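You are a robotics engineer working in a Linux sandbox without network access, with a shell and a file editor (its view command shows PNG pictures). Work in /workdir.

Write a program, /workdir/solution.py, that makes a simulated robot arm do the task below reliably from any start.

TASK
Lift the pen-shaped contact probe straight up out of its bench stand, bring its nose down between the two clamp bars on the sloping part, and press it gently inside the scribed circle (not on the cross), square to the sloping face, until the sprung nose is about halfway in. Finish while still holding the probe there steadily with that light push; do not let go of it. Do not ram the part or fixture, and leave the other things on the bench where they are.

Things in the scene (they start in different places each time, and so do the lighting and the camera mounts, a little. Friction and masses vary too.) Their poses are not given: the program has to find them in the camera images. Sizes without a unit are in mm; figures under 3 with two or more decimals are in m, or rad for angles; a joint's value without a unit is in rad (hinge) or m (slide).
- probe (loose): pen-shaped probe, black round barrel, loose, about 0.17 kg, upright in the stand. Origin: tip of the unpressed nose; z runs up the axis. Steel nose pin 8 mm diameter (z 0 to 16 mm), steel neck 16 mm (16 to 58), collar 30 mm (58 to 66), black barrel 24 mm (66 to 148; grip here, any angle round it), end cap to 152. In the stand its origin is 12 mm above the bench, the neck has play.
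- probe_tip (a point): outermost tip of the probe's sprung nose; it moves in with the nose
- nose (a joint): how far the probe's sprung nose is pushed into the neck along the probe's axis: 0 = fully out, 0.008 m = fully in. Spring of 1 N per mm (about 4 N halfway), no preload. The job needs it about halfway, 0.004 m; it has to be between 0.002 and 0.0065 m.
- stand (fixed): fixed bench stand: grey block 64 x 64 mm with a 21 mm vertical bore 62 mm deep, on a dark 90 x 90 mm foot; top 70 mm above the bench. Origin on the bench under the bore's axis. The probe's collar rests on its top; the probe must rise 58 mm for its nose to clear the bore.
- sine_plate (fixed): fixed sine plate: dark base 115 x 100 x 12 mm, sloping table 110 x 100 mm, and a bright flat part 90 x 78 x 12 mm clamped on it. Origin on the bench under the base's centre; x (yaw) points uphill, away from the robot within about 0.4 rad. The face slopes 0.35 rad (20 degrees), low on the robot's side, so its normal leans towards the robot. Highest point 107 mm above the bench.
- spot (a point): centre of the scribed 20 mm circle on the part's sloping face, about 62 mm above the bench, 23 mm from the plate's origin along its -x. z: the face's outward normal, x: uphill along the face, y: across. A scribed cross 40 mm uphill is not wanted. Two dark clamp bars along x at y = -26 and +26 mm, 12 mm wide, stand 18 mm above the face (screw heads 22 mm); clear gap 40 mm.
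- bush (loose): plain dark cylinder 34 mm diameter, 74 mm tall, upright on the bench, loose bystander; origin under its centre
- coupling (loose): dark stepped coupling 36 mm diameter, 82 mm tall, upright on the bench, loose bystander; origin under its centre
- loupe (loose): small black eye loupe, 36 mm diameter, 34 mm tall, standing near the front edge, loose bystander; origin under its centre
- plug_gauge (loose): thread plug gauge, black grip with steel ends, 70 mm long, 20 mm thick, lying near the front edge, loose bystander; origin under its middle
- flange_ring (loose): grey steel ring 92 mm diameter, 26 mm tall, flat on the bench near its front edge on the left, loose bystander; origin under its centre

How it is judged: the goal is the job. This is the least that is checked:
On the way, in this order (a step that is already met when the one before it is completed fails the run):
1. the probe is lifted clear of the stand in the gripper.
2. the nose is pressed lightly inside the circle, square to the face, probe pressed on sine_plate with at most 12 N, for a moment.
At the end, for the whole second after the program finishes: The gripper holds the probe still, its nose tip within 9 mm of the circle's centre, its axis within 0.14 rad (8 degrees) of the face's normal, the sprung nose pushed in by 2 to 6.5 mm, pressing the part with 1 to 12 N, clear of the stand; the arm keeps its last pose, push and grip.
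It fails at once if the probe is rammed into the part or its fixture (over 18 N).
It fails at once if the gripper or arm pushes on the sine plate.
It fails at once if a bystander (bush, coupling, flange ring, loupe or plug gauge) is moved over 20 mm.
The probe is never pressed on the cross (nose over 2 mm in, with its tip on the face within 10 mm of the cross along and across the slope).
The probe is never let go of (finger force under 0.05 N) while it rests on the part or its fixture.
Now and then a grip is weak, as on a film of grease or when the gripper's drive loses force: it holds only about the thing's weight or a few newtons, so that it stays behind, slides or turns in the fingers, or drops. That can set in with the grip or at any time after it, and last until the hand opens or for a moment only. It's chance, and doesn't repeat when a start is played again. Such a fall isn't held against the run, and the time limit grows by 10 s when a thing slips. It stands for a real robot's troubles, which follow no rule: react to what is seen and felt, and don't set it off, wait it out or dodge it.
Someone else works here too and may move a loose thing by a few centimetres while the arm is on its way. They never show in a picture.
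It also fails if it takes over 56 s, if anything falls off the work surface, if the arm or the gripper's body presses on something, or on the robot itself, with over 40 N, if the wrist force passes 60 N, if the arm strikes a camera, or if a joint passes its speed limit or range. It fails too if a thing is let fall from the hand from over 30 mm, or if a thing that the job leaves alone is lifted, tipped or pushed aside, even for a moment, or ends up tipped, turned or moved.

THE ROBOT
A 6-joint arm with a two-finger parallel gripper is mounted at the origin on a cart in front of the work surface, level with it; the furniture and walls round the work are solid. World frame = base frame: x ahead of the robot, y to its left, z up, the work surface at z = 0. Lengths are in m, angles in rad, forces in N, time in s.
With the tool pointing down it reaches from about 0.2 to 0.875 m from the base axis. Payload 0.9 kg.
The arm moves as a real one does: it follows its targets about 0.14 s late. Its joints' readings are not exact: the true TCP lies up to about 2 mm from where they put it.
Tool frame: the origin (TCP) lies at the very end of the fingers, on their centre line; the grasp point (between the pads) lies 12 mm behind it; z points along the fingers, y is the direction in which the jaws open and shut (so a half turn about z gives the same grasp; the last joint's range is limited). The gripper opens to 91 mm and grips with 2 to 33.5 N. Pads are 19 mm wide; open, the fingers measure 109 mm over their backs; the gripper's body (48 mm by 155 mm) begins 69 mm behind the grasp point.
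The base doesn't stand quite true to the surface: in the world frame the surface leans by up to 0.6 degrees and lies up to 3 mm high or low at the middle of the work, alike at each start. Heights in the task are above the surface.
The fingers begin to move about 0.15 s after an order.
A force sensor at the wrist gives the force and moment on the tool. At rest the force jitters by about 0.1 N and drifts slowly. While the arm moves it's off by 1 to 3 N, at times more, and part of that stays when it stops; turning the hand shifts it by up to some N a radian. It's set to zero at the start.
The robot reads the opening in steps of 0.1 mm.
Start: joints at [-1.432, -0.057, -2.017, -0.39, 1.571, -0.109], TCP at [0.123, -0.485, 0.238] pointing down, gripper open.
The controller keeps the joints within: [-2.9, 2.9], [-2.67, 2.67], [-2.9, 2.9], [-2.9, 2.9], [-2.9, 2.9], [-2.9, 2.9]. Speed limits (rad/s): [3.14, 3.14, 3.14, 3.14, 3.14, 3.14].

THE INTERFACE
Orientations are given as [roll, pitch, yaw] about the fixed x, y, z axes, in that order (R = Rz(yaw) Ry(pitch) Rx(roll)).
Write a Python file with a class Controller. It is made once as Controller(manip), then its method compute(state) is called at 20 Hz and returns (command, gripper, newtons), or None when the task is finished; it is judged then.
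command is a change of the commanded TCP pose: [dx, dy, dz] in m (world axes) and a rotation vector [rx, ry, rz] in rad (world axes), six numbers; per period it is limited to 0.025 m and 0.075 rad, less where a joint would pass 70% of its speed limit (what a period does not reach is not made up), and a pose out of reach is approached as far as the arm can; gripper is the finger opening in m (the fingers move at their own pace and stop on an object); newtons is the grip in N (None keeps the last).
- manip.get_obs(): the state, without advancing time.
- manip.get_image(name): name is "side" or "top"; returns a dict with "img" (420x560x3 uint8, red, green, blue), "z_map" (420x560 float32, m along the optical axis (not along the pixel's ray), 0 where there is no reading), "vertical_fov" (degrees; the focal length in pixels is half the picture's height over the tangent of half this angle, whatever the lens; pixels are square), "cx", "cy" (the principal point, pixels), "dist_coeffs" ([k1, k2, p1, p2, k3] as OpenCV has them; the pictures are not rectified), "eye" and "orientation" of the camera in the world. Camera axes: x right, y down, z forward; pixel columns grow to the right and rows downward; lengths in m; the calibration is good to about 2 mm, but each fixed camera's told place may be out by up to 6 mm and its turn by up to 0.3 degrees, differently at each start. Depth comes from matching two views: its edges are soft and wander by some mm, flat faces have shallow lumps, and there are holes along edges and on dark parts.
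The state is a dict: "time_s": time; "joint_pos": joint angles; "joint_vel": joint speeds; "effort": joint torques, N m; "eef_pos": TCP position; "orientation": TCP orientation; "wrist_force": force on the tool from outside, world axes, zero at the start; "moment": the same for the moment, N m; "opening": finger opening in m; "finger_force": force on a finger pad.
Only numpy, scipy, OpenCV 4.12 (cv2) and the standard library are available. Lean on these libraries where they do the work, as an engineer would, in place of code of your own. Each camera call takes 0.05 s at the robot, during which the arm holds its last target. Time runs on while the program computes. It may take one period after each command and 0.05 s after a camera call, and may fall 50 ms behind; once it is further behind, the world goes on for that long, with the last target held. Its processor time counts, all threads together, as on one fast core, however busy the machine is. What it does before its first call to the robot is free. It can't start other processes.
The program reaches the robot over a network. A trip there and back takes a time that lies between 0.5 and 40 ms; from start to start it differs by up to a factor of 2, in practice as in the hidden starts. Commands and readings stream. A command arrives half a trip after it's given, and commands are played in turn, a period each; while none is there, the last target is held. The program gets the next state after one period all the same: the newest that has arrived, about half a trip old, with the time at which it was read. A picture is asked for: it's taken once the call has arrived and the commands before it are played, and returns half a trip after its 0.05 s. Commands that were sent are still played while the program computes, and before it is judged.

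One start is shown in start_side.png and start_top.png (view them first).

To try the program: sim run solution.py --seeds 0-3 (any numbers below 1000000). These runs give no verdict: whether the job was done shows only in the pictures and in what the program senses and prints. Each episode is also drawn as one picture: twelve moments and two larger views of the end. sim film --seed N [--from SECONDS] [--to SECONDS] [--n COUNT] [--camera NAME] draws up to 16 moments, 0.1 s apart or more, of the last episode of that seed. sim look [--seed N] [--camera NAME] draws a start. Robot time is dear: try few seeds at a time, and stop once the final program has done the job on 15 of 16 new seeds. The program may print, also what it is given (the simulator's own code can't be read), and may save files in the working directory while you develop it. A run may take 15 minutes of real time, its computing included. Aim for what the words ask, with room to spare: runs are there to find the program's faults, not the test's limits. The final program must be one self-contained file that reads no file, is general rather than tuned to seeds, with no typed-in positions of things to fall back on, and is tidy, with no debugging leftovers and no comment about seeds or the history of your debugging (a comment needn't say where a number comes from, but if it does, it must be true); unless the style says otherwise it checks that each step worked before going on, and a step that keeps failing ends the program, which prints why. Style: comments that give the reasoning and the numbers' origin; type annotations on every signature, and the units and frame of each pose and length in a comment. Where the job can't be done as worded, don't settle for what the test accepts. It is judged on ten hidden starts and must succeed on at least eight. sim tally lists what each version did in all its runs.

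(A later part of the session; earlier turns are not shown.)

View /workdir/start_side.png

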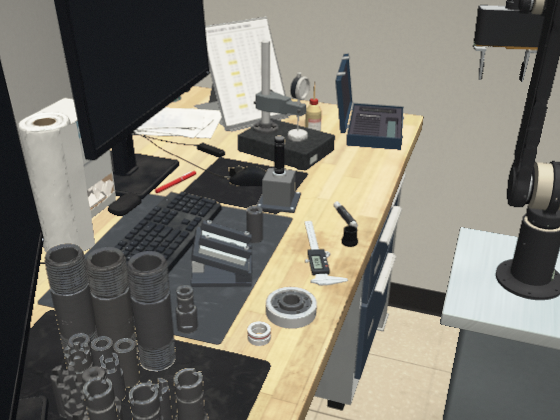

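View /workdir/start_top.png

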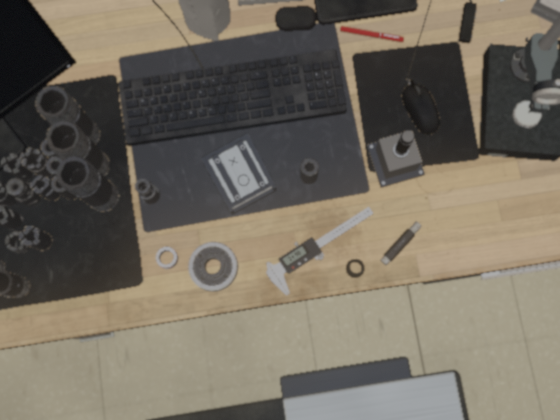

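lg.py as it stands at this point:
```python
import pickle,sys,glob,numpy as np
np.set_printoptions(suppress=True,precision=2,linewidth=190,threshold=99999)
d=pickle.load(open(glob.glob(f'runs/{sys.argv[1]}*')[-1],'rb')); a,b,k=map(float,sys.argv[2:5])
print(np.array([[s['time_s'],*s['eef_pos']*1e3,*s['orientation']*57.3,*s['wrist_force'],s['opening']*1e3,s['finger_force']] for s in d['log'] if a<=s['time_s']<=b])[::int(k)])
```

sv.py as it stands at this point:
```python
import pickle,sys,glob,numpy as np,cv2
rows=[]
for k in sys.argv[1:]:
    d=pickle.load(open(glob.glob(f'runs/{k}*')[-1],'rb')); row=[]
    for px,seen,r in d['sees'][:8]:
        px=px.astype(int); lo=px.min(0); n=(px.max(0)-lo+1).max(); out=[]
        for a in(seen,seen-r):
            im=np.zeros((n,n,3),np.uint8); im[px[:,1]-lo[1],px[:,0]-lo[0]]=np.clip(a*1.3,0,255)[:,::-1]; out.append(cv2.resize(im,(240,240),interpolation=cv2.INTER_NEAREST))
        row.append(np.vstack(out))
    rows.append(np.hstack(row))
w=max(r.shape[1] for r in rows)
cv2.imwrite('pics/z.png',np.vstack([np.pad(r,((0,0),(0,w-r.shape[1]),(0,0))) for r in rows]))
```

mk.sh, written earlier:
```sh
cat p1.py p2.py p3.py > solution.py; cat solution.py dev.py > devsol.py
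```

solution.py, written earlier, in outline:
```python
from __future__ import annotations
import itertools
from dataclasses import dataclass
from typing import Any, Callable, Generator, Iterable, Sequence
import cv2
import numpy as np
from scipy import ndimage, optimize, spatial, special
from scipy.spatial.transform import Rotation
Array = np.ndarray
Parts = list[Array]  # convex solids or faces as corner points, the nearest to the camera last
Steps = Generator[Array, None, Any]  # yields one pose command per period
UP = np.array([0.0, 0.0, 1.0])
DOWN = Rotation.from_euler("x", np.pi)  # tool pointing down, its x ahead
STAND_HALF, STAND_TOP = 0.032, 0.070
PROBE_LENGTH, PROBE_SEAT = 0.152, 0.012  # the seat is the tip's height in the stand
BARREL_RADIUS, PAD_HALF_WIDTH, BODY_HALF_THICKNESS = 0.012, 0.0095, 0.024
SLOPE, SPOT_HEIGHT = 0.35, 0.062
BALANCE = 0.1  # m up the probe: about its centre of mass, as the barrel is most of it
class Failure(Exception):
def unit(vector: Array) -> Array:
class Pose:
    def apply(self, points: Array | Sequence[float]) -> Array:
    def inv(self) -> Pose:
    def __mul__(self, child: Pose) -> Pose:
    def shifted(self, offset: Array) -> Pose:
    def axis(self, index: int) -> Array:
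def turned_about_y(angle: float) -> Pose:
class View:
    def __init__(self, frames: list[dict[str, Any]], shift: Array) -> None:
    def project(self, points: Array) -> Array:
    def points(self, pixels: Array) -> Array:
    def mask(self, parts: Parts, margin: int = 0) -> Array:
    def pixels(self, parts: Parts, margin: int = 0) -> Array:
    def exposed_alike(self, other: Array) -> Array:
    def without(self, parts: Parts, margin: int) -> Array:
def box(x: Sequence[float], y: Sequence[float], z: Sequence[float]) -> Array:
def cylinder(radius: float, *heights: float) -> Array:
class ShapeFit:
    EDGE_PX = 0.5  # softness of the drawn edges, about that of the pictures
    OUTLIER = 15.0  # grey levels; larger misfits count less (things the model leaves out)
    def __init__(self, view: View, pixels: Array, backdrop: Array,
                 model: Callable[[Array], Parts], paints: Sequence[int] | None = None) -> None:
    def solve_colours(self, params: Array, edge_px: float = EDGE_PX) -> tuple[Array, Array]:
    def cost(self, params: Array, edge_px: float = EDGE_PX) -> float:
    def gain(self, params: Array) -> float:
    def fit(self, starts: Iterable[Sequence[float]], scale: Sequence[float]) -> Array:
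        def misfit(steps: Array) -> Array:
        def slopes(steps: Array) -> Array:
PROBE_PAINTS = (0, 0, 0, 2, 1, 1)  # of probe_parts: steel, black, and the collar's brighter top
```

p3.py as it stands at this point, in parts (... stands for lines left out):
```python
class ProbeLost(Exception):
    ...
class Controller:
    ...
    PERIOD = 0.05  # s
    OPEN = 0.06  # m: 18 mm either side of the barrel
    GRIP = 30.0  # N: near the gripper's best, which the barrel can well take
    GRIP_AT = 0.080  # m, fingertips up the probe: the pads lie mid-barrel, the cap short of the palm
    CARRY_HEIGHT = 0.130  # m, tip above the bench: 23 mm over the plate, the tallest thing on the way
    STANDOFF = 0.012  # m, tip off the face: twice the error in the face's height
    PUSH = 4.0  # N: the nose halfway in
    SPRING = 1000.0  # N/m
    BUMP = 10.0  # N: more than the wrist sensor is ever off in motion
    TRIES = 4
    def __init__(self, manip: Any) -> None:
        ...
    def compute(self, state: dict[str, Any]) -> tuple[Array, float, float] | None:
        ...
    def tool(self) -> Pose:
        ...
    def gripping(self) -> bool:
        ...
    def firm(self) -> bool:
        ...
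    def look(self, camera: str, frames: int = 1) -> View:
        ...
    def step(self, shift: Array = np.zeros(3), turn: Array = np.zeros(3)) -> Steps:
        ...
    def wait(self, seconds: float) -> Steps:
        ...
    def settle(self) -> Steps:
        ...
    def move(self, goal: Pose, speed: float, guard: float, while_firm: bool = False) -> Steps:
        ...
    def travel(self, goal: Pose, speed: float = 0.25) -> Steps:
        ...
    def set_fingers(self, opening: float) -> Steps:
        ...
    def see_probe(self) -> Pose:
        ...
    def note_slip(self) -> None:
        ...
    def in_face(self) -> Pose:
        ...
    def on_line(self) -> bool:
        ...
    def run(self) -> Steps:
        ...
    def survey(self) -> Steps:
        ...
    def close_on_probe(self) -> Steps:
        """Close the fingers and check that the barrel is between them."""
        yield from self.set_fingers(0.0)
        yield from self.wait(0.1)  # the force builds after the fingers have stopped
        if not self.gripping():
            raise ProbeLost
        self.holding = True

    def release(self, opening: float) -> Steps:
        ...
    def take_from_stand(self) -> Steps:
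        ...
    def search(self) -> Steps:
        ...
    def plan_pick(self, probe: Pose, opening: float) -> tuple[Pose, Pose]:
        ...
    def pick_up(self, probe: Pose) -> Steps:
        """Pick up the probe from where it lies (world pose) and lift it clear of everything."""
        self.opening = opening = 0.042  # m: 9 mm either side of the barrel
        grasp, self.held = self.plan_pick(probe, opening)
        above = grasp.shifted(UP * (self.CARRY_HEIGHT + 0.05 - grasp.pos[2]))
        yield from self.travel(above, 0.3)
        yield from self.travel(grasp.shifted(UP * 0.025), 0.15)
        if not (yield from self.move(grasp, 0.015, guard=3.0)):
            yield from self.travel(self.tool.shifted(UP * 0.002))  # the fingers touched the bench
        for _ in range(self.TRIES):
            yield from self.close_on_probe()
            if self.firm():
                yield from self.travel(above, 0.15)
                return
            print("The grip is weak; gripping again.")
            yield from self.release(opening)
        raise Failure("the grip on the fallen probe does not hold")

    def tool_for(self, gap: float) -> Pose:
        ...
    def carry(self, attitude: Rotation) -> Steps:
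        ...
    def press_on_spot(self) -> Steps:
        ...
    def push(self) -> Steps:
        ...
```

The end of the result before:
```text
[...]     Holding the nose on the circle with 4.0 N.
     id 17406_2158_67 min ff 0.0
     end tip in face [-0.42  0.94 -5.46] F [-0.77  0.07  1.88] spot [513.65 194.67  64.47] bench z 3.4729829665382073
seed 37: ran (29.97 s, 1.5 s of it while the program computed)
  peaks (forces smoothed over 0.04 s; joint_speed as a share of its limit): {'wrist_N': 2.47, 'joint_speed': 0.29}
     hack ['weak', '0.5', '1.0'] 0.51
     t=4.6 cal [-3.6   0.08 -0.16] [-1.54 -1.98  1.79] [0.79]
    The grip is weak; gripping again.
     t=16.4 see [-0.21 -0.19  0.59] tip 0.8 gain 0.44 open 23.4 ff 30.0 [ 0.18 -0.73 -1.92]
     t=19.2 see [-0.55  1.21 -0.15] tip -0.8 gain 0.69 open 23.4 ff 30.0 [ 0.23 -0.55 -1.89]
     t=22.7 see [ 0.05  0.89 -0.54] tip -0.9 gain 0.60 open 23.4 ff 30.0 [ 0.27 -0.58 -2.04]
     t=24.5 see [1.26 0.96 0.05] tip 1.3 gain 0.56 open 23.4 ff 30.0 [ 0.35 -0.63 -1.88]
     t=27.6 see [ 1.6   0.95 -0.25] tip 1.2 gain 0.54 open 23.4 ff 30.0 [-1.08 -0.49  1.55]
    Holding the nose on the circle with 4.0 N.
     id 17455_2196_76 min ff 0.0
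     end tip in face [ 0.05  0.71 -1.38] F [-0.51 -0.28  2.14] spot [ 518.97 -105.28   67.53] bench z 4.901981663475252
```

```bash
cd /workdir; python3 lg.py 17406_2157 9 10.6 1 | cut -c1-10,60-; python3 lg.py 17406_2157 24.3 30 2; python3 sv.py 17371 17406_2157 17406_2158
```

View /workdir/pics/z.png

```text
[[  9.   5 0.21  -0.05  60.05   0.  ]
 [  9.05 5 0.06   0.17  60.05   0.  ]
 [  9.1  5 0.42   0.03  60.05   0.  ]
 [  9.15 5 0.41   0.06  60.05   0.  ]
 [  9.2  5 0.54   0.02  60.05   0.  ]
 [  9.25 5 0.39   0.33  60.05   0.  ]
 [  9.3  5 0.49   0.26  60.05   0.  ]
 [  9.35 5 0.44   0.12  60.05   0.  ]
 [  9.4  5 0.41   0.01  60.05   0.  ]
 [  9.45 5 0.35   0.3   60.05   0.  ]
 [  9.5  5 0.44   0.16  60.05   0.  ]
 [  9.55 5 0.41   0.23  60.05   0.  ]
 [  9.6  5 0.5    0.17  56.72   0.  ]
 [  9.65 5 0.19   0.14  50.84   0.  ]
 [  9.7  5 0.31   0.16  43.84   0.  ]
 [  9.75 5 0.46  -0.08  36.63   0.  ]
 [  9.8  5 0.39   0.41  29.19   0.  ]
 [  9.85 5 0.33  -0.01  23.42  30.02]
 [  9.9  5 0.32   0.47  23.42  29.99]
 [  9.95 5 0.21   0.24  23.42  29.99]
 [ 10.   5 0.34   0.32  23.42  29.99]
 [ 10.05 5 0.31   0.11  23.53  19.3 ]
 [ 10.1  5 0.21   0.39  23.64  13.32]
 [ 10.15 5 0.21   0.51  23.64  12.75]
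 [ 10.2  5 0.23   0.54  23.64  12.68]
 [ 10.25 5 0.44   0.23  23.64  12.67]
 [ 10.3  5 0.27   0.25  26.86   0.  ]
 [ 10.35 5 0.22   0.1   32.86   0.  ]
 [ 10.4  5 0.46   0.16  39.85   0.  ]
 [ 10.45 5 0.27   0.21  47.06   0.  ]
 [ 10.5  5 0.33   0.03  54.28   0.  ]
 [ 10.55 5 0.41   0.05  58.05   0.  ]
 [ 10.6  5 0.31   0.03  59.27   0.  ]]
[[ 24.32 418.79  19.78  37.92 179.46 -34.56  28.63  -0.24   0.22   0.13  41.96   0.  ]
 [ 24.43 418.79  19.77  36.64 179.47 -34.56  28.63  -0.13  -0.23   0.22  41.96   0.  ]
 [ 24.52 418.78  19.79  35.21 179.47 -34.56  28.63  -0.24  -0.11   0.4   41.96   0.  ]
 [ 24.62 418.78  19.79  33.74 179.47 -34.56  28.62  -0.48  -0.25   0.16  41.96   0.  ]
 [ 24.73 418.78  19.78  32.29 179.47 -34.56  28.62  -0.25   0.11   0.41  41.96   0.  ]
 [ 24.82 418.78  19.79  30.81 179.47 -34.56  28.62  -0.2    0.1   -0.03  41.96   0.  ]
 [ 24.93 418.78  19.77  29.35 179.47 -34.56  28.62  -0.16   0.01   0.29  41.96   0.  ]
 [ 25.02 418.77  19.8   27.89 179.47 -34.56  28.63   0.25   0.18  -0.25  41.96   0.  ]
 [ 25.12 418.79  19.77  26.41 179.47 -34.56  28.62   0.3    0.34  -0.05  41.96   0.  ]
 [ 25.23 418.77  19.79  24.94 179.47 -34.56  28.62  -0.26  -0.27   0.15  41.96   0.  ]
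 [ 25.32 418.78  19.78  23.46 179.47 -34.56  28.62  -0.44   0.     0.32  41.96   0.  ]
 [ 25.43 418.79  19.77  22.   179.47 -34.56  28.63  -0.1   -0.07   0.35  41.96   0.  ]
 [ 25.52 418.78  19.77  20.52 179.47 -34.56  28.62  -0.24   0.07   0.05  41.96   0.  ]
 [ 25.62 418.78  19.78  19.06 179.47 -34.56  28.63  -0.21  -0.12  -0.44  41.96   0.  ]
 [ 25.73 418.78  19.78  17.62 179.47 -34.56  28.62   0.04   0.12   0.08  41.96   0.  ]
 [ 25.82 418.78  19.77  16.36 179.47 -34.55  28.62   0.05  -0.35  -0.15  41.96   0.  ]
 [ 25.93 418.77  19.79  15.43 179.47 -34.56  28.62  -0.33   0.1   -0.43  41.96   0.  ]
 [ 26.02 418.76  19.78  14.91 179.47 -34.56  28.62  -0.21  -0.18  -0.07  41.96   0.  ]
 [ 26.12 418.79  19.77  14.7  179.47 -34.56  28.62  -0.08  -0.    -0.16  41.96   0.  ]
 [ 26.23 418.77  19.79  14.65 179.47 -34.56  28.63  -0.17   0.05   0.13  41.96   0.  ]
 [ 26.32 418.78  19.8   14.64 179.46 -34.56  28.63  -0.53  -0.02  -0.09  41.96   0.  ]
 [ 26.43 418.78  19.79  14.64 179.47 -34.56  28.63  -0.47  -0.14   0.14  41.96   0.  ]
 [ 26.52 418.79  19.8   14.65 179.47 -34.56  28.63  -0.11  -0.05   0.1   41.96   0.  ]
 [ 26.62 418.78  19.8   14.65 179.47 -34.56  28.63  -0.56  -0.11  -0.06  32.75   0.  ]
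 [ 26.73 418.85  19.87  14.7  179.51 -34.57  28.55  -0.53  -0.05   0.39  23.2   30.  ]
 [ 26.82 418.86  19.84  14.7  179.54 -34.58  28.52  -0.35   0.13  -0.05  23.2   29.99]
 [ 26.93 418.84  19.82  14.7  179.54 -34.58  28.5    0.01  -0.3   -0.12  23.53  14.36]
 [ 27.02 418.88  19.81  14.72 179.54 -34.59  28.5   -0.24  -0.    -0.21  23.53  12.4 ]
 [ 27.12 418.88  19.82  14.72 179.54 -34.59  28.5    0.09   0.1   -0.04  23.53  12.37]
 [ 27.23 418.85  19.83  14.71 179.54 -34.58  28.5   -0.22   0.02   0.12  32.75   0.  ]
 [ 27.32 418.87  19.82  14.71 179.54 -34.58  28.51  -0.36   0.02   0.11  40.85   0.  ]
 [ 27.43 418.87  19.82  14.72 179.54 -34.58  28.51  -0.32   0.12   0.15  41.85   0.  ]
 [ 27.52 418.85  19.83  14.7  179.54 -34.58  28.51  -0.36  -0.12   0.2   41.96   0.  ]
 [ 27.62 418.86  19.81  14.72 179.54 -34.58  28.5   -0.26   0.08  -0.08  41.96   0.  ]
 [ 27.73 418.84  19.82  14.7  179.54 -34.58  28.5   -0.41  -0.02   0.03  41.96   0.  ]
 [ 27.82 418.85  19.82  14.71 179.54 -34.58  28.5   -0.37   0.09   0.13  32.75   0.  ]
 [ 27.93 418.85  19.82  14.7  179.54 -34.58  28.5   -0.36  -0.21   0.08  23.2   30.  ]
 [ 28.02 418.85  19.81  14.69 179.54 -34.58  28.5   -0.13  -0.12  -0.01  23.2   30.  ]
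 [ 28.12 418.86  19.8   14.73 179.55 -34.59  28.49   0.01   0.03   0.09  23.64   7.81]
 [ 28.23 418.88  19.81  14.72 179.55 -34.59  28.49  -0.04  -0.18  -0.08  23.75   4.95]
 [ 28.32 418.87  19.82  14.71 179.55 -34.59  28.49  -0.16  -0.18  -0.02  23.75   4.92]
 [ 28.43 418.86  19.81  14.73 179.54 -34.58  28.49  -0.37  -0.07   0.05  32.97   0.  ]
 [ 28.52 418.87  19.82  14.72 179.55 -34.59  28.49  -0.28   0.04   0.16  40.85   0.  ]
 [ 28.62 418.86  19.83  14.71 179.55 -34.58  28.49  -0.54   0.02  -0.04  41.85   0.  ]
 [ 28.73 418.86  19.81  14.71 179.55 -34.58  28.48  -0.23  -0.16   0.12  41.96   0.  ]
 [ 28.82 418.85  19.81  14.71 179.55 -34.58  28.48  -0.42  -0.11   0.01  41.96   0.  ]
 [ 28.93 418.86  19.81  14.7  179.55 -34.58  28.49  -0.4   -0.14   0.07  41.96   0.  ]
 [ 29.02 418.86  19.83  14.71 179.55 -34.58  28.49  -0.44   0.01  -0.03  32.75   0.  ]
 [ 29.12 418.87  19.82  14.7  179.55 -34.58  28.48  -0.27  -0.34   0.1   23.2   30.  ]
 [ 29.23 418.85  19.81  14.7  179.55 -34.58  28.48  -0.3   -0.07  -0.05  23.2   30.  ]
 [ 29.32 418.86  19.8   14.7  179.55 -34.58  28.48  -0.24  -0.15   0.03  23.2   30.  ]
 [ 29.43 418.86  19.81  14.71 179.55 -34.58  28.48  -0.31  -0.3    0.08  23.2   30.  ]
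 [ 29.52 418.86  19.82  14.71 179.55 -34.58  28.48  -0.25  -0.08   0.15  23.2   30.  ]
 [ 29.62 418.68  19.81  14.94 179.64 -34.48  28.44  -0.22   0.12  -2.03  23.2   30.  ]
 [ 29.73 418.37  19.85  18.22 179.66 -34.42  28.45  -0.43   0.19  -2.11  23.2   30.  ]
 [ 29.82 418.46  19.82  25.57 179.65 -34.43  28.46   0.59   0.37  -1.46  23.2   30.  ]
 [ 29.93 418.6   19.77  36.47 179.64 -34.44  28.47  -0.33   0.47  -1.77  23.2   30.  ]]
```

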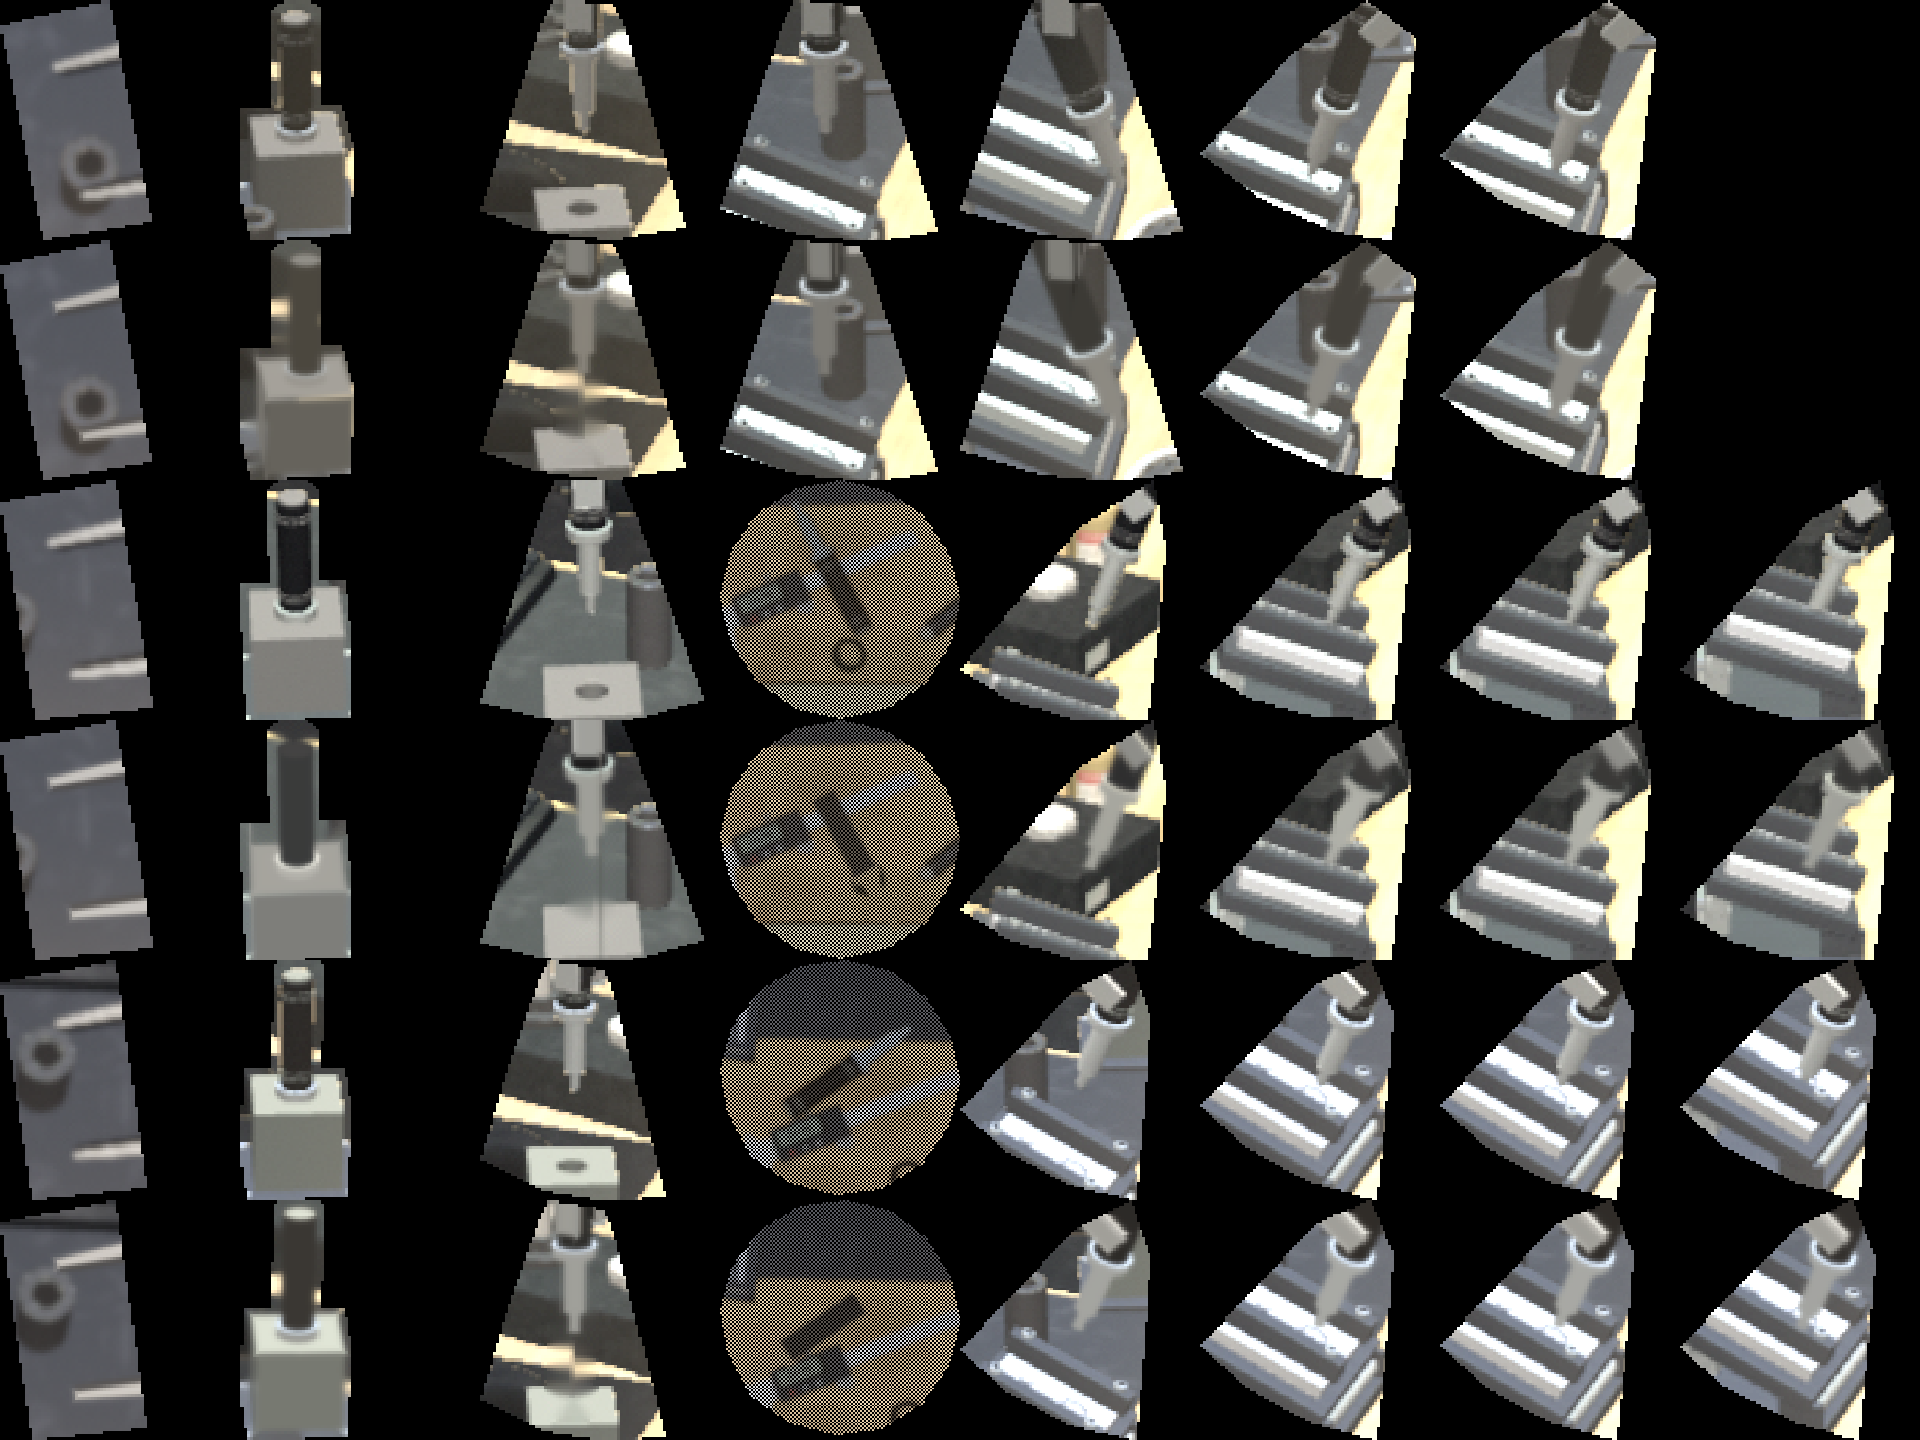

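```bash
cd /workdir; python3 - <<'E'
s=open('p3.py').read()
s=s.replace("        yield from self.wait(0.1)  # the force builds after the fingers have stopped\n","")
s=s.replace('''            if self.firm():
                yield from self.travel(above, 0.15)
                return
            print("The grip is weak; gripping again.")
''','''            start = self.target
            if self.firm() and (yield from self.move(above, 0.15, self.BUMP, while_firm=True)):
                return
            print("The grip is weak; gripping again.")
            yield from self.move(start, 0.04, guard=4.0)
''')
s=s.replace('''            yield from self.move(start, 0.04, guard=4.0)
            yield from self.release(opening)
''','''            yield from self.move(start, 0.04, guard=4.0)
            yield from self.release(opening)
            yield from self.move(start, 0.015, guard=3.0)
''')
open('p3.py','w').write(s)
E
sh mk.sh; : > hack.txt; cp devsol.py touch.py; cat >> touch.py <<'E'
_D=Controller
class Controller(_D):
    def run(s):
        yield from super().run()
        at=lambda x,y,z:s.spot.shifted(s.spot.rot.apply([x,y,z]))*s.held.inv()
        p0=s.in_face().pos; out=[]
        for start,d in(((0,.009,.006),(0,1,0)),((0,-.009,.006),(0,-1,0)),((-.039,0,-.003),(1,0,0))):
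            if d[0]: yield from s.travel(at(-.039,0,.008),.08)
            elif not out: yield from s.travel(at(0,0,.006),.05)
            yield from s.travel(at(*start),.05); z=yield from s.wait(.4); w=s.spot.rot.apply(d)
            for _ in range(90):
                yield from s.step(w*.0002)
                if (s.state['wrist_force']-z)@w<-1.0: break
            out.append(s.in_face().pos@np.abs(d)); yield from s.travel(s.target.shifted(-w*.004),.05)
        print(' TRUE tip x,y mm',(p0[0]-out[2]-.031)*1e3,(p0[1]-(out[0]+out[1])/2)*1e3,'gap',(out[0]-out[1]+.008)*1e3)
E
sim run touch.py --seeds 40-45 | grep -v -e printed -e drawn -e ' see '
```

```text
seed 40: ran (40.08 s, 1.56 s of it while the program computed)
  peaks (forces smoothed over 0.04 s; joint_speed as a share of its limit): {'wrist_N': 2.41, 'joint_speed': 0.28}
     t=4.7 cal [6.5  6.79 7.2 ] [ 1.23 -1.2   2.26] [0.73]
    Holding the nose on the circle with 3.8 N.
     TRUE tip x,y mm -1.84723568758257 -0.08263476507348118 gap 40.38914465990744
     id 17532_2280_23 min ff 29.990957379341125
     end tip in face [-31.49   0.2   -3.15] F [-0.79 -0.23 -1.46] spot [542.94 -57.13  67.82] bench z 4.922574092452596
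seed 41: ran (41.61 s, 1.73 s of it while the program computed)
  peaks (forces smoothed over 0.04 s; joint_speed as a share of its limit): {'wrist_N': 2.54, 'joint_speed': 0.28}
     t=5.5 cal [ 5.26 -1.05  0.19] [ 2.86  3.18 -4.07] [0.75]
    Holding the nose on the circle with 3.9 N.
     TRUE tip x,y mm -0.34333628819941187 -0.723360579035532 gap 40.568563918967214
     id 17532_2279_90 min ff 29.99788999557495
     end tip in face [-32.97  -0.05  -3.31] F [-0.83 -0.49 -1.85] spot [559.48 216.33  68.26] bench z 6.664461222189799
seed 42: ran (39.73 s, 1.82 s of it while the program computed)
  peaks (forces smoothed over 0.04 s; joint_speed as a share of its limit): {'wrist_N': 2.5, 'joint_speed': 0.29}
     t=4.7 cal [-0.91  3.   -3.78] [-3.58 -2.06  1.66] [0.76]
    Holding the nose on the circle with 3.9 N.
     TRUE tip x,y mm 0.8899060317811014 -0.581247213819983 gap 40.405648268348976
     id 17532_2282_94 min ff 29.978178965393454
     end tip in face [-33.85   0.55  -3.34] F [-0.61  0.33 -1.71] spot [549.64 191.82  65.82] bench z 5.274659394034534
seed 43: ran (40.58 s, 1.76 s of it while the program computed)
  peaks (forces smoothed over 0.04 s; joint_speed as a share of its limit): {'wrist_N': 2.9, 'joint_speed': 0.28}
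     t=4.7 cal [ 0.33 -3.17  0.07] [ 1.26 -1.25  2.97] [0.8]
    Holding the nose on the circle with 3.8 N.
     TRUE tip x,y mm -1.1397544776424462 0.5746200912418981 gap 40.59341636354984
     id 17532_2285_63 min ff 29.992348551750183
     end tip in face [-31.58   1.1   -3.27] F [-1.16  0.21 -1.63] spot [542.2  158.93  66.17] bench z 4.5428408103916915
seed 44: ran (42.23 s, 1.62 s of it while the program computed)
  peaks (forces smoothed over 0.04 s; joint_speed as a share of its limit): {'wrist_N': 2.55, 'joint_speed': 0.29}
     t=4.6 cal [-3.39 -1.19  4.54] [ 2.07  1.48 -1.36] [0.76]
    Holding the nose on the circle with 3.9 N.
     TRUE tip x,y mm -9.132595368666605 -0.1677099221736128 gap 40.94988085733772
     id 17578_2312_75 min ff 29.99145664740354
     end tip in face [-24.58   1.09  -3.46] F [-1.3  -0.14 -1.66] spot [512.07 173.72  66.03] bench z 4.632017069781286
seed 45: ran (39.78 s, 1.6 s of it while the program computed)
  peaks (forces smoothed over 0.04 s; joint_speed as a share of its limit): {'wrist_N': 2.55, 'joint_speed': 0.29}
     t=4.6 cal [-5.48  4.26  0.9 ] [-5.54 -4.45  4.64] [0.76]
    Holding the nose on the circle with 3.9 N.
     TRUE tip x,y mm 0.3247172362719347 -0.19048182240809264 gap 40.38378995795156
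     id 17578_2315_91 min ff 29.961548103019595
     end tip in face [-33.15   0.77  -3.31] F [-0.93  0.23 -1.12] spot [538.85 197.17  64.07] bench z 3.521222392523637
6 run
```

```bash
cd /workdir; python3 - <<'E'
import pickle,glob,numpy as np
from solution import *
np.set_printoptions(suppress=True,precision=1,linewidth=150)
d=pickle.load(open(glob.glob('runs/17578_2312*')[0],'rb')); S=Pose(*d['spot']);H=Pose(*d['held'])
for s in d['log'][-115::5]:
    T=Pose(s['eef_pos'],Rotation.from_euler('xyz',s['orientation'])); print((S.inv()*T*H).pos*1e3,S.rot.inv().apply(s['wrist_force']))
E
cat solution.py | awk 'length>110' | wc -l; sed -n '/^# -* the arm/,$p' solution.py
```

```text
[-39.4   0.8   0.6] [-1.3 -0.3 -2.7]
[-39.8   0.9  -3.3] [-1.4 -0.3 -1.9]
[-39.1   0.8  -3.2] [-1.6 -0.1 -1.6]
[-38.9   0.7  -3.2] [-1.6  0.1 -1.6]
[-38.1   0.7  -3. ] [-1.1 -0.1 -1.8]
[-37.2   0.7  -3.1] [-1.5 -0.1 -1.9]
[-36.3   0.7  -3.1] [-1.3 -0.2 -2. ]
[-35.4   0.7  -3.2] [-1.3 -0.2 -2. ]
[-34.4   0.7  -3.2] [-1.3 -0.4 -1.9]
[-33.4   0.7  -3.2] [-1.3 -0.3 -1.7]
[-32.4   0.7  -3.2] [-1.5 -0.1 -1.8]
[-31.4   0.7  -3.2] [-1.5 -0.3 -1.7]
[-30.5   0.8  -3.2] [-1.7 -0.1 -1.8]
[-29.5   0.7  -3.2] [-1.5 -0.3 -1.9]
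[-28.4   0.7  -3.2] [-1.7 -0.1 -1.8]
[-27.4   0.7  -3.2] [-1.6  0.  -2. ]
[-26.4   0.7  -3.2] [-1.8 -0.1 -2. ]
[-25.4   0.7  -3.2] [-1.3  0.1 -2. ]
[-24.4   0.7  -3.2] [-1.7 -0.  -1.8]
[-23.4   0.7  -3.2] [-1.5  0.1 -1.8]
[-22.4   0.7  -3.2] [-1.6  0.3 -1.7]
[-21.4   0.7  -3.2] [-1.5 -0.2 -1.5]
[-23.2   1.1  -3.6] [-1.5 -0.2 -1.7]
4
# ---------------------------------------------------------------------------- the arm


class ProbeLost(Exception):
    """The probe is not between the fingers."""


class Controller:
    """Runs the job as a generator that gives one command per period."""

    PERIOD = 0.05  # s
    OPEN = 0.06  # m: 18 mm either side of the barrel
    GRIP = 30.0  # N: near the gripper's best, which the barrel can well take
    GRIP_AT = 0.080  # m, fingertips up the probe: the pads lie mid-barrel, the cap short of the palm
    CARRY_HEIGHT = 0.130  # m, tip above the bench: 23 mm over the plate, the tallest thing on the way
    STANDOFF = 0.012  # m, tip off the face: twice the error in the face's height
    PUSH = 4.0  # N: the nose halfway in
    SPRING = 1000.0  # N/m
    BUMP = 10.0  # N: more than the wrist sensor is ever off in motion
    TRIES = 4

    def __init__(self, manip: Any) -> None:
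        self.manip = manip
        self.state: dict[str, Any] = {}
        self.opening = self.OPEN
        self.holding = False
        self.shifts = {"top": np.zeros(3), "side": np.zeros(3)}  # m, world: camera corrections
        self.steps = self.run()

    def compute(self, state: dict[str, Any]) -> tuple[Array, float, float] | None:
        """The next command, or None when the job is done or has failed."""
        self.state = state
        try:
            return next(self.steps), self.opening, self.GRIP
        except Failure as failure:
            print(f"Stopped: {failure}")
        except StopIteration:
            pass
        return None

    # -- sensing and moving

    @property
    def tool(self) -> Pose:
        """The TCP's measured pose in the world."""
        return Pose(np.array(self.state["eef_pos"]), Rotation.from_euler("xyz", self.state["orientation"]))

    def gripping(self) -> bool:
        """Whether the fingers stand at the barrel's width (or the end cap's, a little less)."""
        return abs(self.state["opening"] - 2 * BARREL_RADIUS) < 0.007

    def firm(self) -> bool:
        """Whether the fingers press with the ordered force; a sound grip is within 1 % of it."""
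        return self.state["finger_force"] > 0.9 * self.GRIP

    def look(self, camera: str, frames: int = 1) -> View:
        """A view with the camera's place corrected as far as it is known."""
        return View([self.manip.get_image(camera) for _ in range(frames)], self.shifts[camera])

    def step(self, shift: Array = np.zeros(3), turn: Array = np.zeros(3)) -> Steps:
        """One period's move of the TCP's target (m and rotation vector, world)."""
        self.target = Pose(self.target.pos + shift, Rotation.from_rotvec(turn) * self.target.rot)
        yield np.r_[shift, turn]
        if self.holding and not self.gripping():
            self.holding = False
            raise ProbeLost

    def wait(self, seconds: float) -> Steps:
        """Stand still; returns the mean wrist force (N, world) over that time."""
        forces = []
        for _ in range(round(seconds / self.PERIOD)):
            yield from self.step()
            forces.append(self.state["wrist_force"])
        return np.mean(forces, axis=0)

    def settle(self) -> Steps:
        """Wait until the arm has crept onto its target, and take that pose as the target."""
        for _ in range(8):
            before = self.tool.pos
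            yield from self.wait(0.25)
            if np.linalg.norm(self.tool.pos - before) < 0.0002:
                break
        self.target = self.tool

    def move(self, goal: Pose, speed: float, guard: float, while_firm: bool = False) -> Steps:
        """Go straight from rest to a world pose at up to speed (m/s), and check the arrival.

        Returns False, having stopped short, if the wrist force changes by guard (N) or, with
        while_firm, if the fingers lose their force.
        """
        rest = np.array(self.state["wrist_force"])
        for _ in range(3):
            shift, turn = goal.pos - self.target.pos, (goal.rot * self.target.rot.inv()).as_rotvec()
            # 1 rad/s at the tool keeps the wrist's joints below 70 % of their limit.
            cruise = max(np.linalg.norm(shift) / speed, np.linalg.norm(turn) / 1.0, 0.1)
            periods = int(np.ceil(cruise / self.PERIOD))
            profile = np.convolve(np.ones(periods), np.hanning(min(12, periods) + 2)[1:-1])  # eased
            for share in profile / profile.sum():
                yield from self.step(share * shift, share * turn)
                touched = np.linalg.norm(self.state["wrist_force"] - rest) > guard
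                if touched or (while_firm and not self.firm()):
                    yield from self.wait(0.3)
                    return False
            yield from self.wait(0.3)  # the arm is 0.14 s late, the network up to 0.04 s
            error = goal.inv() * self.tool
            if np.linalg.norm(error.pos) < 0.005 and error.rot.magnitude() < 0.02:
                return True
            yield from self.settle()  # a speed limit has cut the move short: make up the rest
        raise Failure("the arm does not reach a pose")

    def travel(self, goal: Pose, speed: float = 0.25) -> Steps:
        """A move (world pose, m/s) through what should be free space."""
        if not (yield from self.move(goal, speed, guard=self.BUMP)):
            raise Failure("the arm met something on its way")

    def set_fingers(self, opening: float) -> Steps:
        """Order an opening (m) and wait until the fingers have stopped."""
        self.opening = opening
        yield from self.wait(0.3)
        for _ in range(20):
            before = self.state["opening"]
            yield from self.wait(0.1)
            if abs(self.state["opening"] - before) < 0.0003:
                return
        raise Failure("the fingers do not come to rest")

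    def see_probe(self) -> Pose:
        """The probe's pose in the tool frame, from the side camera."""
        seen = held_probe(self.look("side"), self.backdrops["side"], self.tool,
                          self.state["opening"], self.held)
        if seen is None:
            print("The side camera does not make out the probe; going by the grip and the wrist force.")
        return seen or self.held

    def note_slip(self) -> None:
        """Look at the probe in the hand and, if it has slipped, take its new pose."""
        seen = self.see_probe()
        # The camera is good to 2 or 3 mm at the tip; a change under 5 mm is not believed.
        change = self.held.inv() * seen
        if np.linalg.norm(change.pos) > 0.005 or change.rot.magnitude() > 0.07:
            print(f"The probe has slipped: its tip by {1000 * np.linalg.norm(change.pos):.0f} mm.")
            self.held = seen

    def in_face(self) -> Pose:
        """The held probe's pose in the face frame."""
        return self.spot.inv() * self.tool * self.held

    def on_line(self) -> bool:
        """Look whether the probe is square over the circle, to about half of what the job allows."""
        self.note_slip()
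        probe = self.in_face()
        return np.linalg.norm(probe.pos[:2]) < 0.004 and probe.axis(2)[2] > np.cos(0.07)

    # -- the job

    def run(self) -> Steps:
        """The whole job."""
        self.target = self.tool  # the commanded TCP pose, world
        yield from self.survey()
        fallen = None
        for _ in range(self.TRIES):
            try:
                if fallen is None:
                    yield from self.take_from_stand()
                    # Upright, a slipping probe stays between the pads; tilted, it would fall out.
                    yield from self.carry(self.seated.rot)
                else:
                    yield from self.pick_up(fallen)
                    yield from self.carry(self.spot.rot)
                yield from self.press_on_spot()
                return
            except ProbeLost:
                print("The probe is not in the hand; looking for it.")
                fallen = yield from self.search()
        raise Failure("the probe is lost again and again")

    def survey(self) -> Steps:
        """Find the stand and the circle, and bring the cameras into line with the arm."""
        top, side = self.look("top", 4), self.look("side", 2)
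        bench = Bench(top)
        stand, spot = bench.find_stand(), bench.find_spot()

        # Show the hand over the middle of the work, 66 mm above the standing probe. Leaning
        # sideways uncovers the fingers and, unlike leaning ahead, keeps the forearm high.
        place = (stand.pos + spot.pos) / 2 * [1, 1, 0] + UP * 0.23
        along = Rotation.from_euler("x", 0.95).apply(-UP)
        jaws = unit(np.cross(place - top.eye, along))  # square to the line of sight
        rot = min((Rotation.from_matrix(np.c_[np.cross(y, along), y, along]) for y in (jaws, -jaws)),
                  key=lambda r: (r * self.tool.rot.inv()).magnitude())
        # The way in arches over the things at the end of the bench.
        yield from self.travel(Pose((self.tool.pos + place) / 2 * [1, 1, 0] + UP * 0.29, self.tool.rot), 0.35)
        yield from self.travel(Pose(place, rot), 0.35)
        yield from self.settle()
        shift = error_from_hand(self.look("top", 2), top.image, self.tool, self.state["opening"])

        # What was found moves with the top camera; the side camera is made to agree with it.
        stand, self.spot = stand.shifted(shift), spot.shifted(shift)
        self.shifts = {"top": shift, "side": error_from_stand(side, stand)}
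        top.eye, side.eye = top.eye + shift, side.eye + self.shifts["side"]
        self.bench = Bench(top)
        # With the jaws across the slope, the side camera sees all that the probe can do in them.
        self.seated = self.bench.pose(*stand.pos[:2], self.spot.rot.as_euler("xyz")[2], PROBE_SEAT)
        self.backdrops = {name: view.without(probe_parts(self.seated, lowest=0.058), 2)
                          for name, view in (("top", top), ("side", side))}

    def close_on_probe(self) -> Steps:
        """Close the fingers and check that the barrel is between them."""
        yield from self.set_fingers(0.0)
        if not self.gripping():
            raise ProbeLost
        self.holding = True

    def release(self, opening: float) -> Steps:
        """Let go of the probe, opening to the given width (m)."""
        self.holding = False
        yield from self.set_fingers(opening)

    def take_from_stand(self) -> Steps:
        """Grip the barrel from above and lift it straight out; if it slips, set it back and regrip."""
        self.held = Pose(UP * self.GRIP_AT, DOWN).inv()
        grasp, up = self.seated * self.held.inv(), self.seated.axis(2)
        yield from self.travel(grasp.shifted(up * 0.1))  # fingertips 28 mm over the end cap
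        lifted = grasp.shifted(up * (self.CARRY_HEIGHT - PROBE_SEAT))
        for attempt in range(1, self.TRIES + 1):
            yield from self.travel(grasp, 0.1)
            yield from self.close_on_probe()
            slid = 0.0  # m
            if self.firm() and (yield from self.move(lifted, 0.1, self.BUMP, while_firm=True)):
                # Even 3 mm betrays a weak grip. The same slide after a fresh grip is more
                # likely the camera's error, so the limit widens.
                slid = max(self.see_probe().pos[2] - self.held.pos[2], 0.0)
                if slid < 0.003 * attempt and self.firm():
                    return
            # Back down the same line, to leave the collar 2 mm above its seat.
            excess = (self.target.pos - grasp.pos) @ up - slid - 0.002
            if excess > 0:
                yield from self.move(self.target.shifted(-up * excess), 0.04, guard=4.0)
            print("The grip is weak; gripping again.")
            yield from self.release(self.OPEN)
        raise Failure("the grip on the probe does not hold")

    def search(self) -> Steps:
        """Clear the top camera's view; returns the fallen probe's world pose, None if it is seated."""
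        yield from self.release(self.OPEN)
        height = max(self.target.pos[2], 0.23)  # m: the fingers pass over a standing probe
        yield from self.travel(Pose(self.target.pos * [1, 1, 0] + UP * height, self.target.rot))
        # Right under the camera the hand hides only the bench's front edge.
        aside = np.array([self.bench.view.eye[0], -0.2, height])
        yield from self.travel(Pose(aside, DOWN), 0.35)
        view = self.look("top", 4)
        for _ in range(8):  # a round probe may still be rolling
            yield from self.wait(0.3)
            earlier, view = view, self.look("top", 4)
            if np.count_nonzero(np.abs(view.image - earlier.image).max(axis=2) > 25) < 20:
                break
        self.scene = Bench(view)
        if any(np.linalg.norm((top - self.seated.pos)[:2]) < 0.015 for top in self.scene.upright_probes()):
            return None
        return self.scene.find_fallen(self.bench.view, self.backdrops["top"])

    def plan_pick(self, probe: Pose, opening: float) -> tuple[Pose, Pose]:
        """A free grasp of the lying probe (world pose): the TCP's world pose, the probe's tool pose.

        The hand leans over the end cap, so that later it need not lie flat to hold the probe
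        square to the face. angle is that between the fingers and the nose; its sign tells
        which side of the hand the nose is on.
        """
        nose = -probe.axis(2)
        towards_base = nose[:2] @ unit(probe.pos[:2]) < np.cos(2.3)  # beyond the last joint's range
        angles = (-0.8, -0.7) if towards_base else (1.0, 1.2)
        for roll, angle, place in itertools.product((0, 0.3, -0.3, 0.55, -0.55), angles,
                                                    (BALANCE, BALANCE - 0.012, BALANCE + 0.02)):
            # The pads' lowest corner reaches 9 mm past the axis, 4 mm short of the bench.
            depth = (0.009 - PAD_HALF_WIDTH * np.cos(angle)) / abs(np.sin(angle))
            held = Pose(-UP * depth, Rotation.from_euler("y", angle)) * Pose(UP * place, DOWN).inv()
            rolled = Pose(probe.pos, probe.rot * Rotation.from_euler("z", roll + np.pi * towards_base))
            grasp = rolled * held.inv()
            grasp = grasp.shifted(UP * opening / 2 * abs(np.sin(roll)))  # spare the lower finger
            if self.scene.has_room(grasp, opening, probe):
                return grasp, held
        raise Failure("the fallen probe lies where the hand cannot get at it")

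    def pick_up(self, probe: Pose) -> Steps:
        """Pick up the probe from where it lies (world pose) and lift it clear of everything."""
        self.opening = opening = 0.042  # m: 9 mm either side of the barrel
        grasp, self.held = self.plan_pick(probe, opening)
        above = grasp.shifted(UP * (self.CARRY_HEIGHT + 0.05 - grasp.pos[2]))
        yield from self.travel(above, 0.3)
        yield from self.travel(grasp.shifted(UP * 0.025), 0.15)
        if not (yield from self.move(grasp, 0.015, guard=3.0)):
            yield from self.travel(self.tool.shifted(UP * 0.002))  # the fingers touched the bench
        for _ in range(self.TRIES):
            yield from self.close_on_probe()
            start = self.target
            if self.firm() and (yield from self.move(above, 0.15, self.BUMP, while_firm=True)):
                return
            print("The grip is weak; gripping again.")
            yield from self.move(start, 0.04, guard=4.0)
            yield from self.release(opening)
            yield from self.move(start, 0.015, guard=3.0)
        raise Failure("the grip on the fallen probe does not hold")

    def tool_for(self, gap: float) -> Pose:
        """The TCP's world pose with the probe square over the circle, its tip gap (m) off the face."""
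        return self.spot.shifted(self.spot.axis(2) * gap) * self.held.inv()

    def carry(self, attitude: Rotation) -> Steps:
        """Bring the probe, in a world orientation, over the circle and down between the clamps."""
        probe = Pose(self.spot.apply(UP * self.STANDOFF), attitude)
        yield from self.travel(probe.shifted(UP * (self.CARRY_HEIGHT - SPOT_HEIGHT - self.STANDOFF))
                               * self.held.inv(), 0.2)
        self.note_slip()
        self.zero = yield from self.wait(0.2)  # N, world: the weight and the sensor's offset
        # Slow enough for the nose's 8 mm of travel to take up a touch that comes early.
        yield from self.move(probe * self.held.inv(), 0.025, guard=2.5)
        self.note_slip()

    def press_on_spot(self) -> Steps:
        """Tilt the probe square about its tip and set the push; back off and retry if it strays."""
        for _ in range(self.TRIES):
            yield from self.move(self.tool_for(self.STANDOFF), 0.04, guard=4.0)
            if self.on_line():
                # Tilting shifts the sensor's zero, so it is taken again, unless the probe has
                # slid down and rests on the face.
                if self.in_face().pos[2] > self.STANDOFF / 2:
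                    self.zero = yield from self.wait(0.3)
                if (yield from self.push()):
                    return
            retreat = max(self.STANDOFF - self.in_face().pos[2], 0.0)  # m
            yield from self.travel(self.target.shifted(self.spot.axis(2) * retreat), 0.04)
        raise Failure("the nose cannot be brought to rest on the circle")

    def push(self) -> Steps:
        """Press the nose halfway in; returns whether it stays so, square and on the circle."""
        normal, zero = self.spot.axis(2), self.zero
        # A weak grip lets the probe slide back until its cap meets the palm or its collar the
        # fingers; the hand may follow it that far, and 6 mm more for the face's uncertain height.
        slack = self.held.inv().pos[2] - 0.066
        deepest = self.tool_for(-self.PUSH / self.SPRING - slack - 0.006).pos @ normal
        for _ in range(2 * self.TRIES):
            loaded = 0.0  # m moved against the spring
            while (push := (self.state["wrist_force"] - zero) @ normal) < self.PUSH - 0.6:
                if self.target.pos @ normal < deepest:
                    return False
                # Ease off as the push builds; the arm's lag brings the last 0.6 N. More than
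                # 6 mm without that push is the probe sliding, which needs no easing.
                speed = 0.007 if loaded > 0.006 else np.clip(0.002 * (self.PUSH - push), 0.002, 0.007)
                loaded += speed * self.PERIOD * (push > 1.0)
                yield from self.step(-normal * speed * self.PERIOD)
            yield from self.wait(0.3)
            if not self.on_line():
                return False
            first = ((yield from self.wait(0.4)) - zero) @ normal
            push = ((yield from self.wait(0.4)) - zero) @ normal
            if abs(push - self.PUSH) < 0.5 and abs(push - first) < 0.25:
                print(f"Holding the nose on the circle with {push:.1f} N.")
                return True
            yield from self.travel(self.target.shifted(normal * (push - self.PUSH) / self.SPRING), 0.005)
        return False
```

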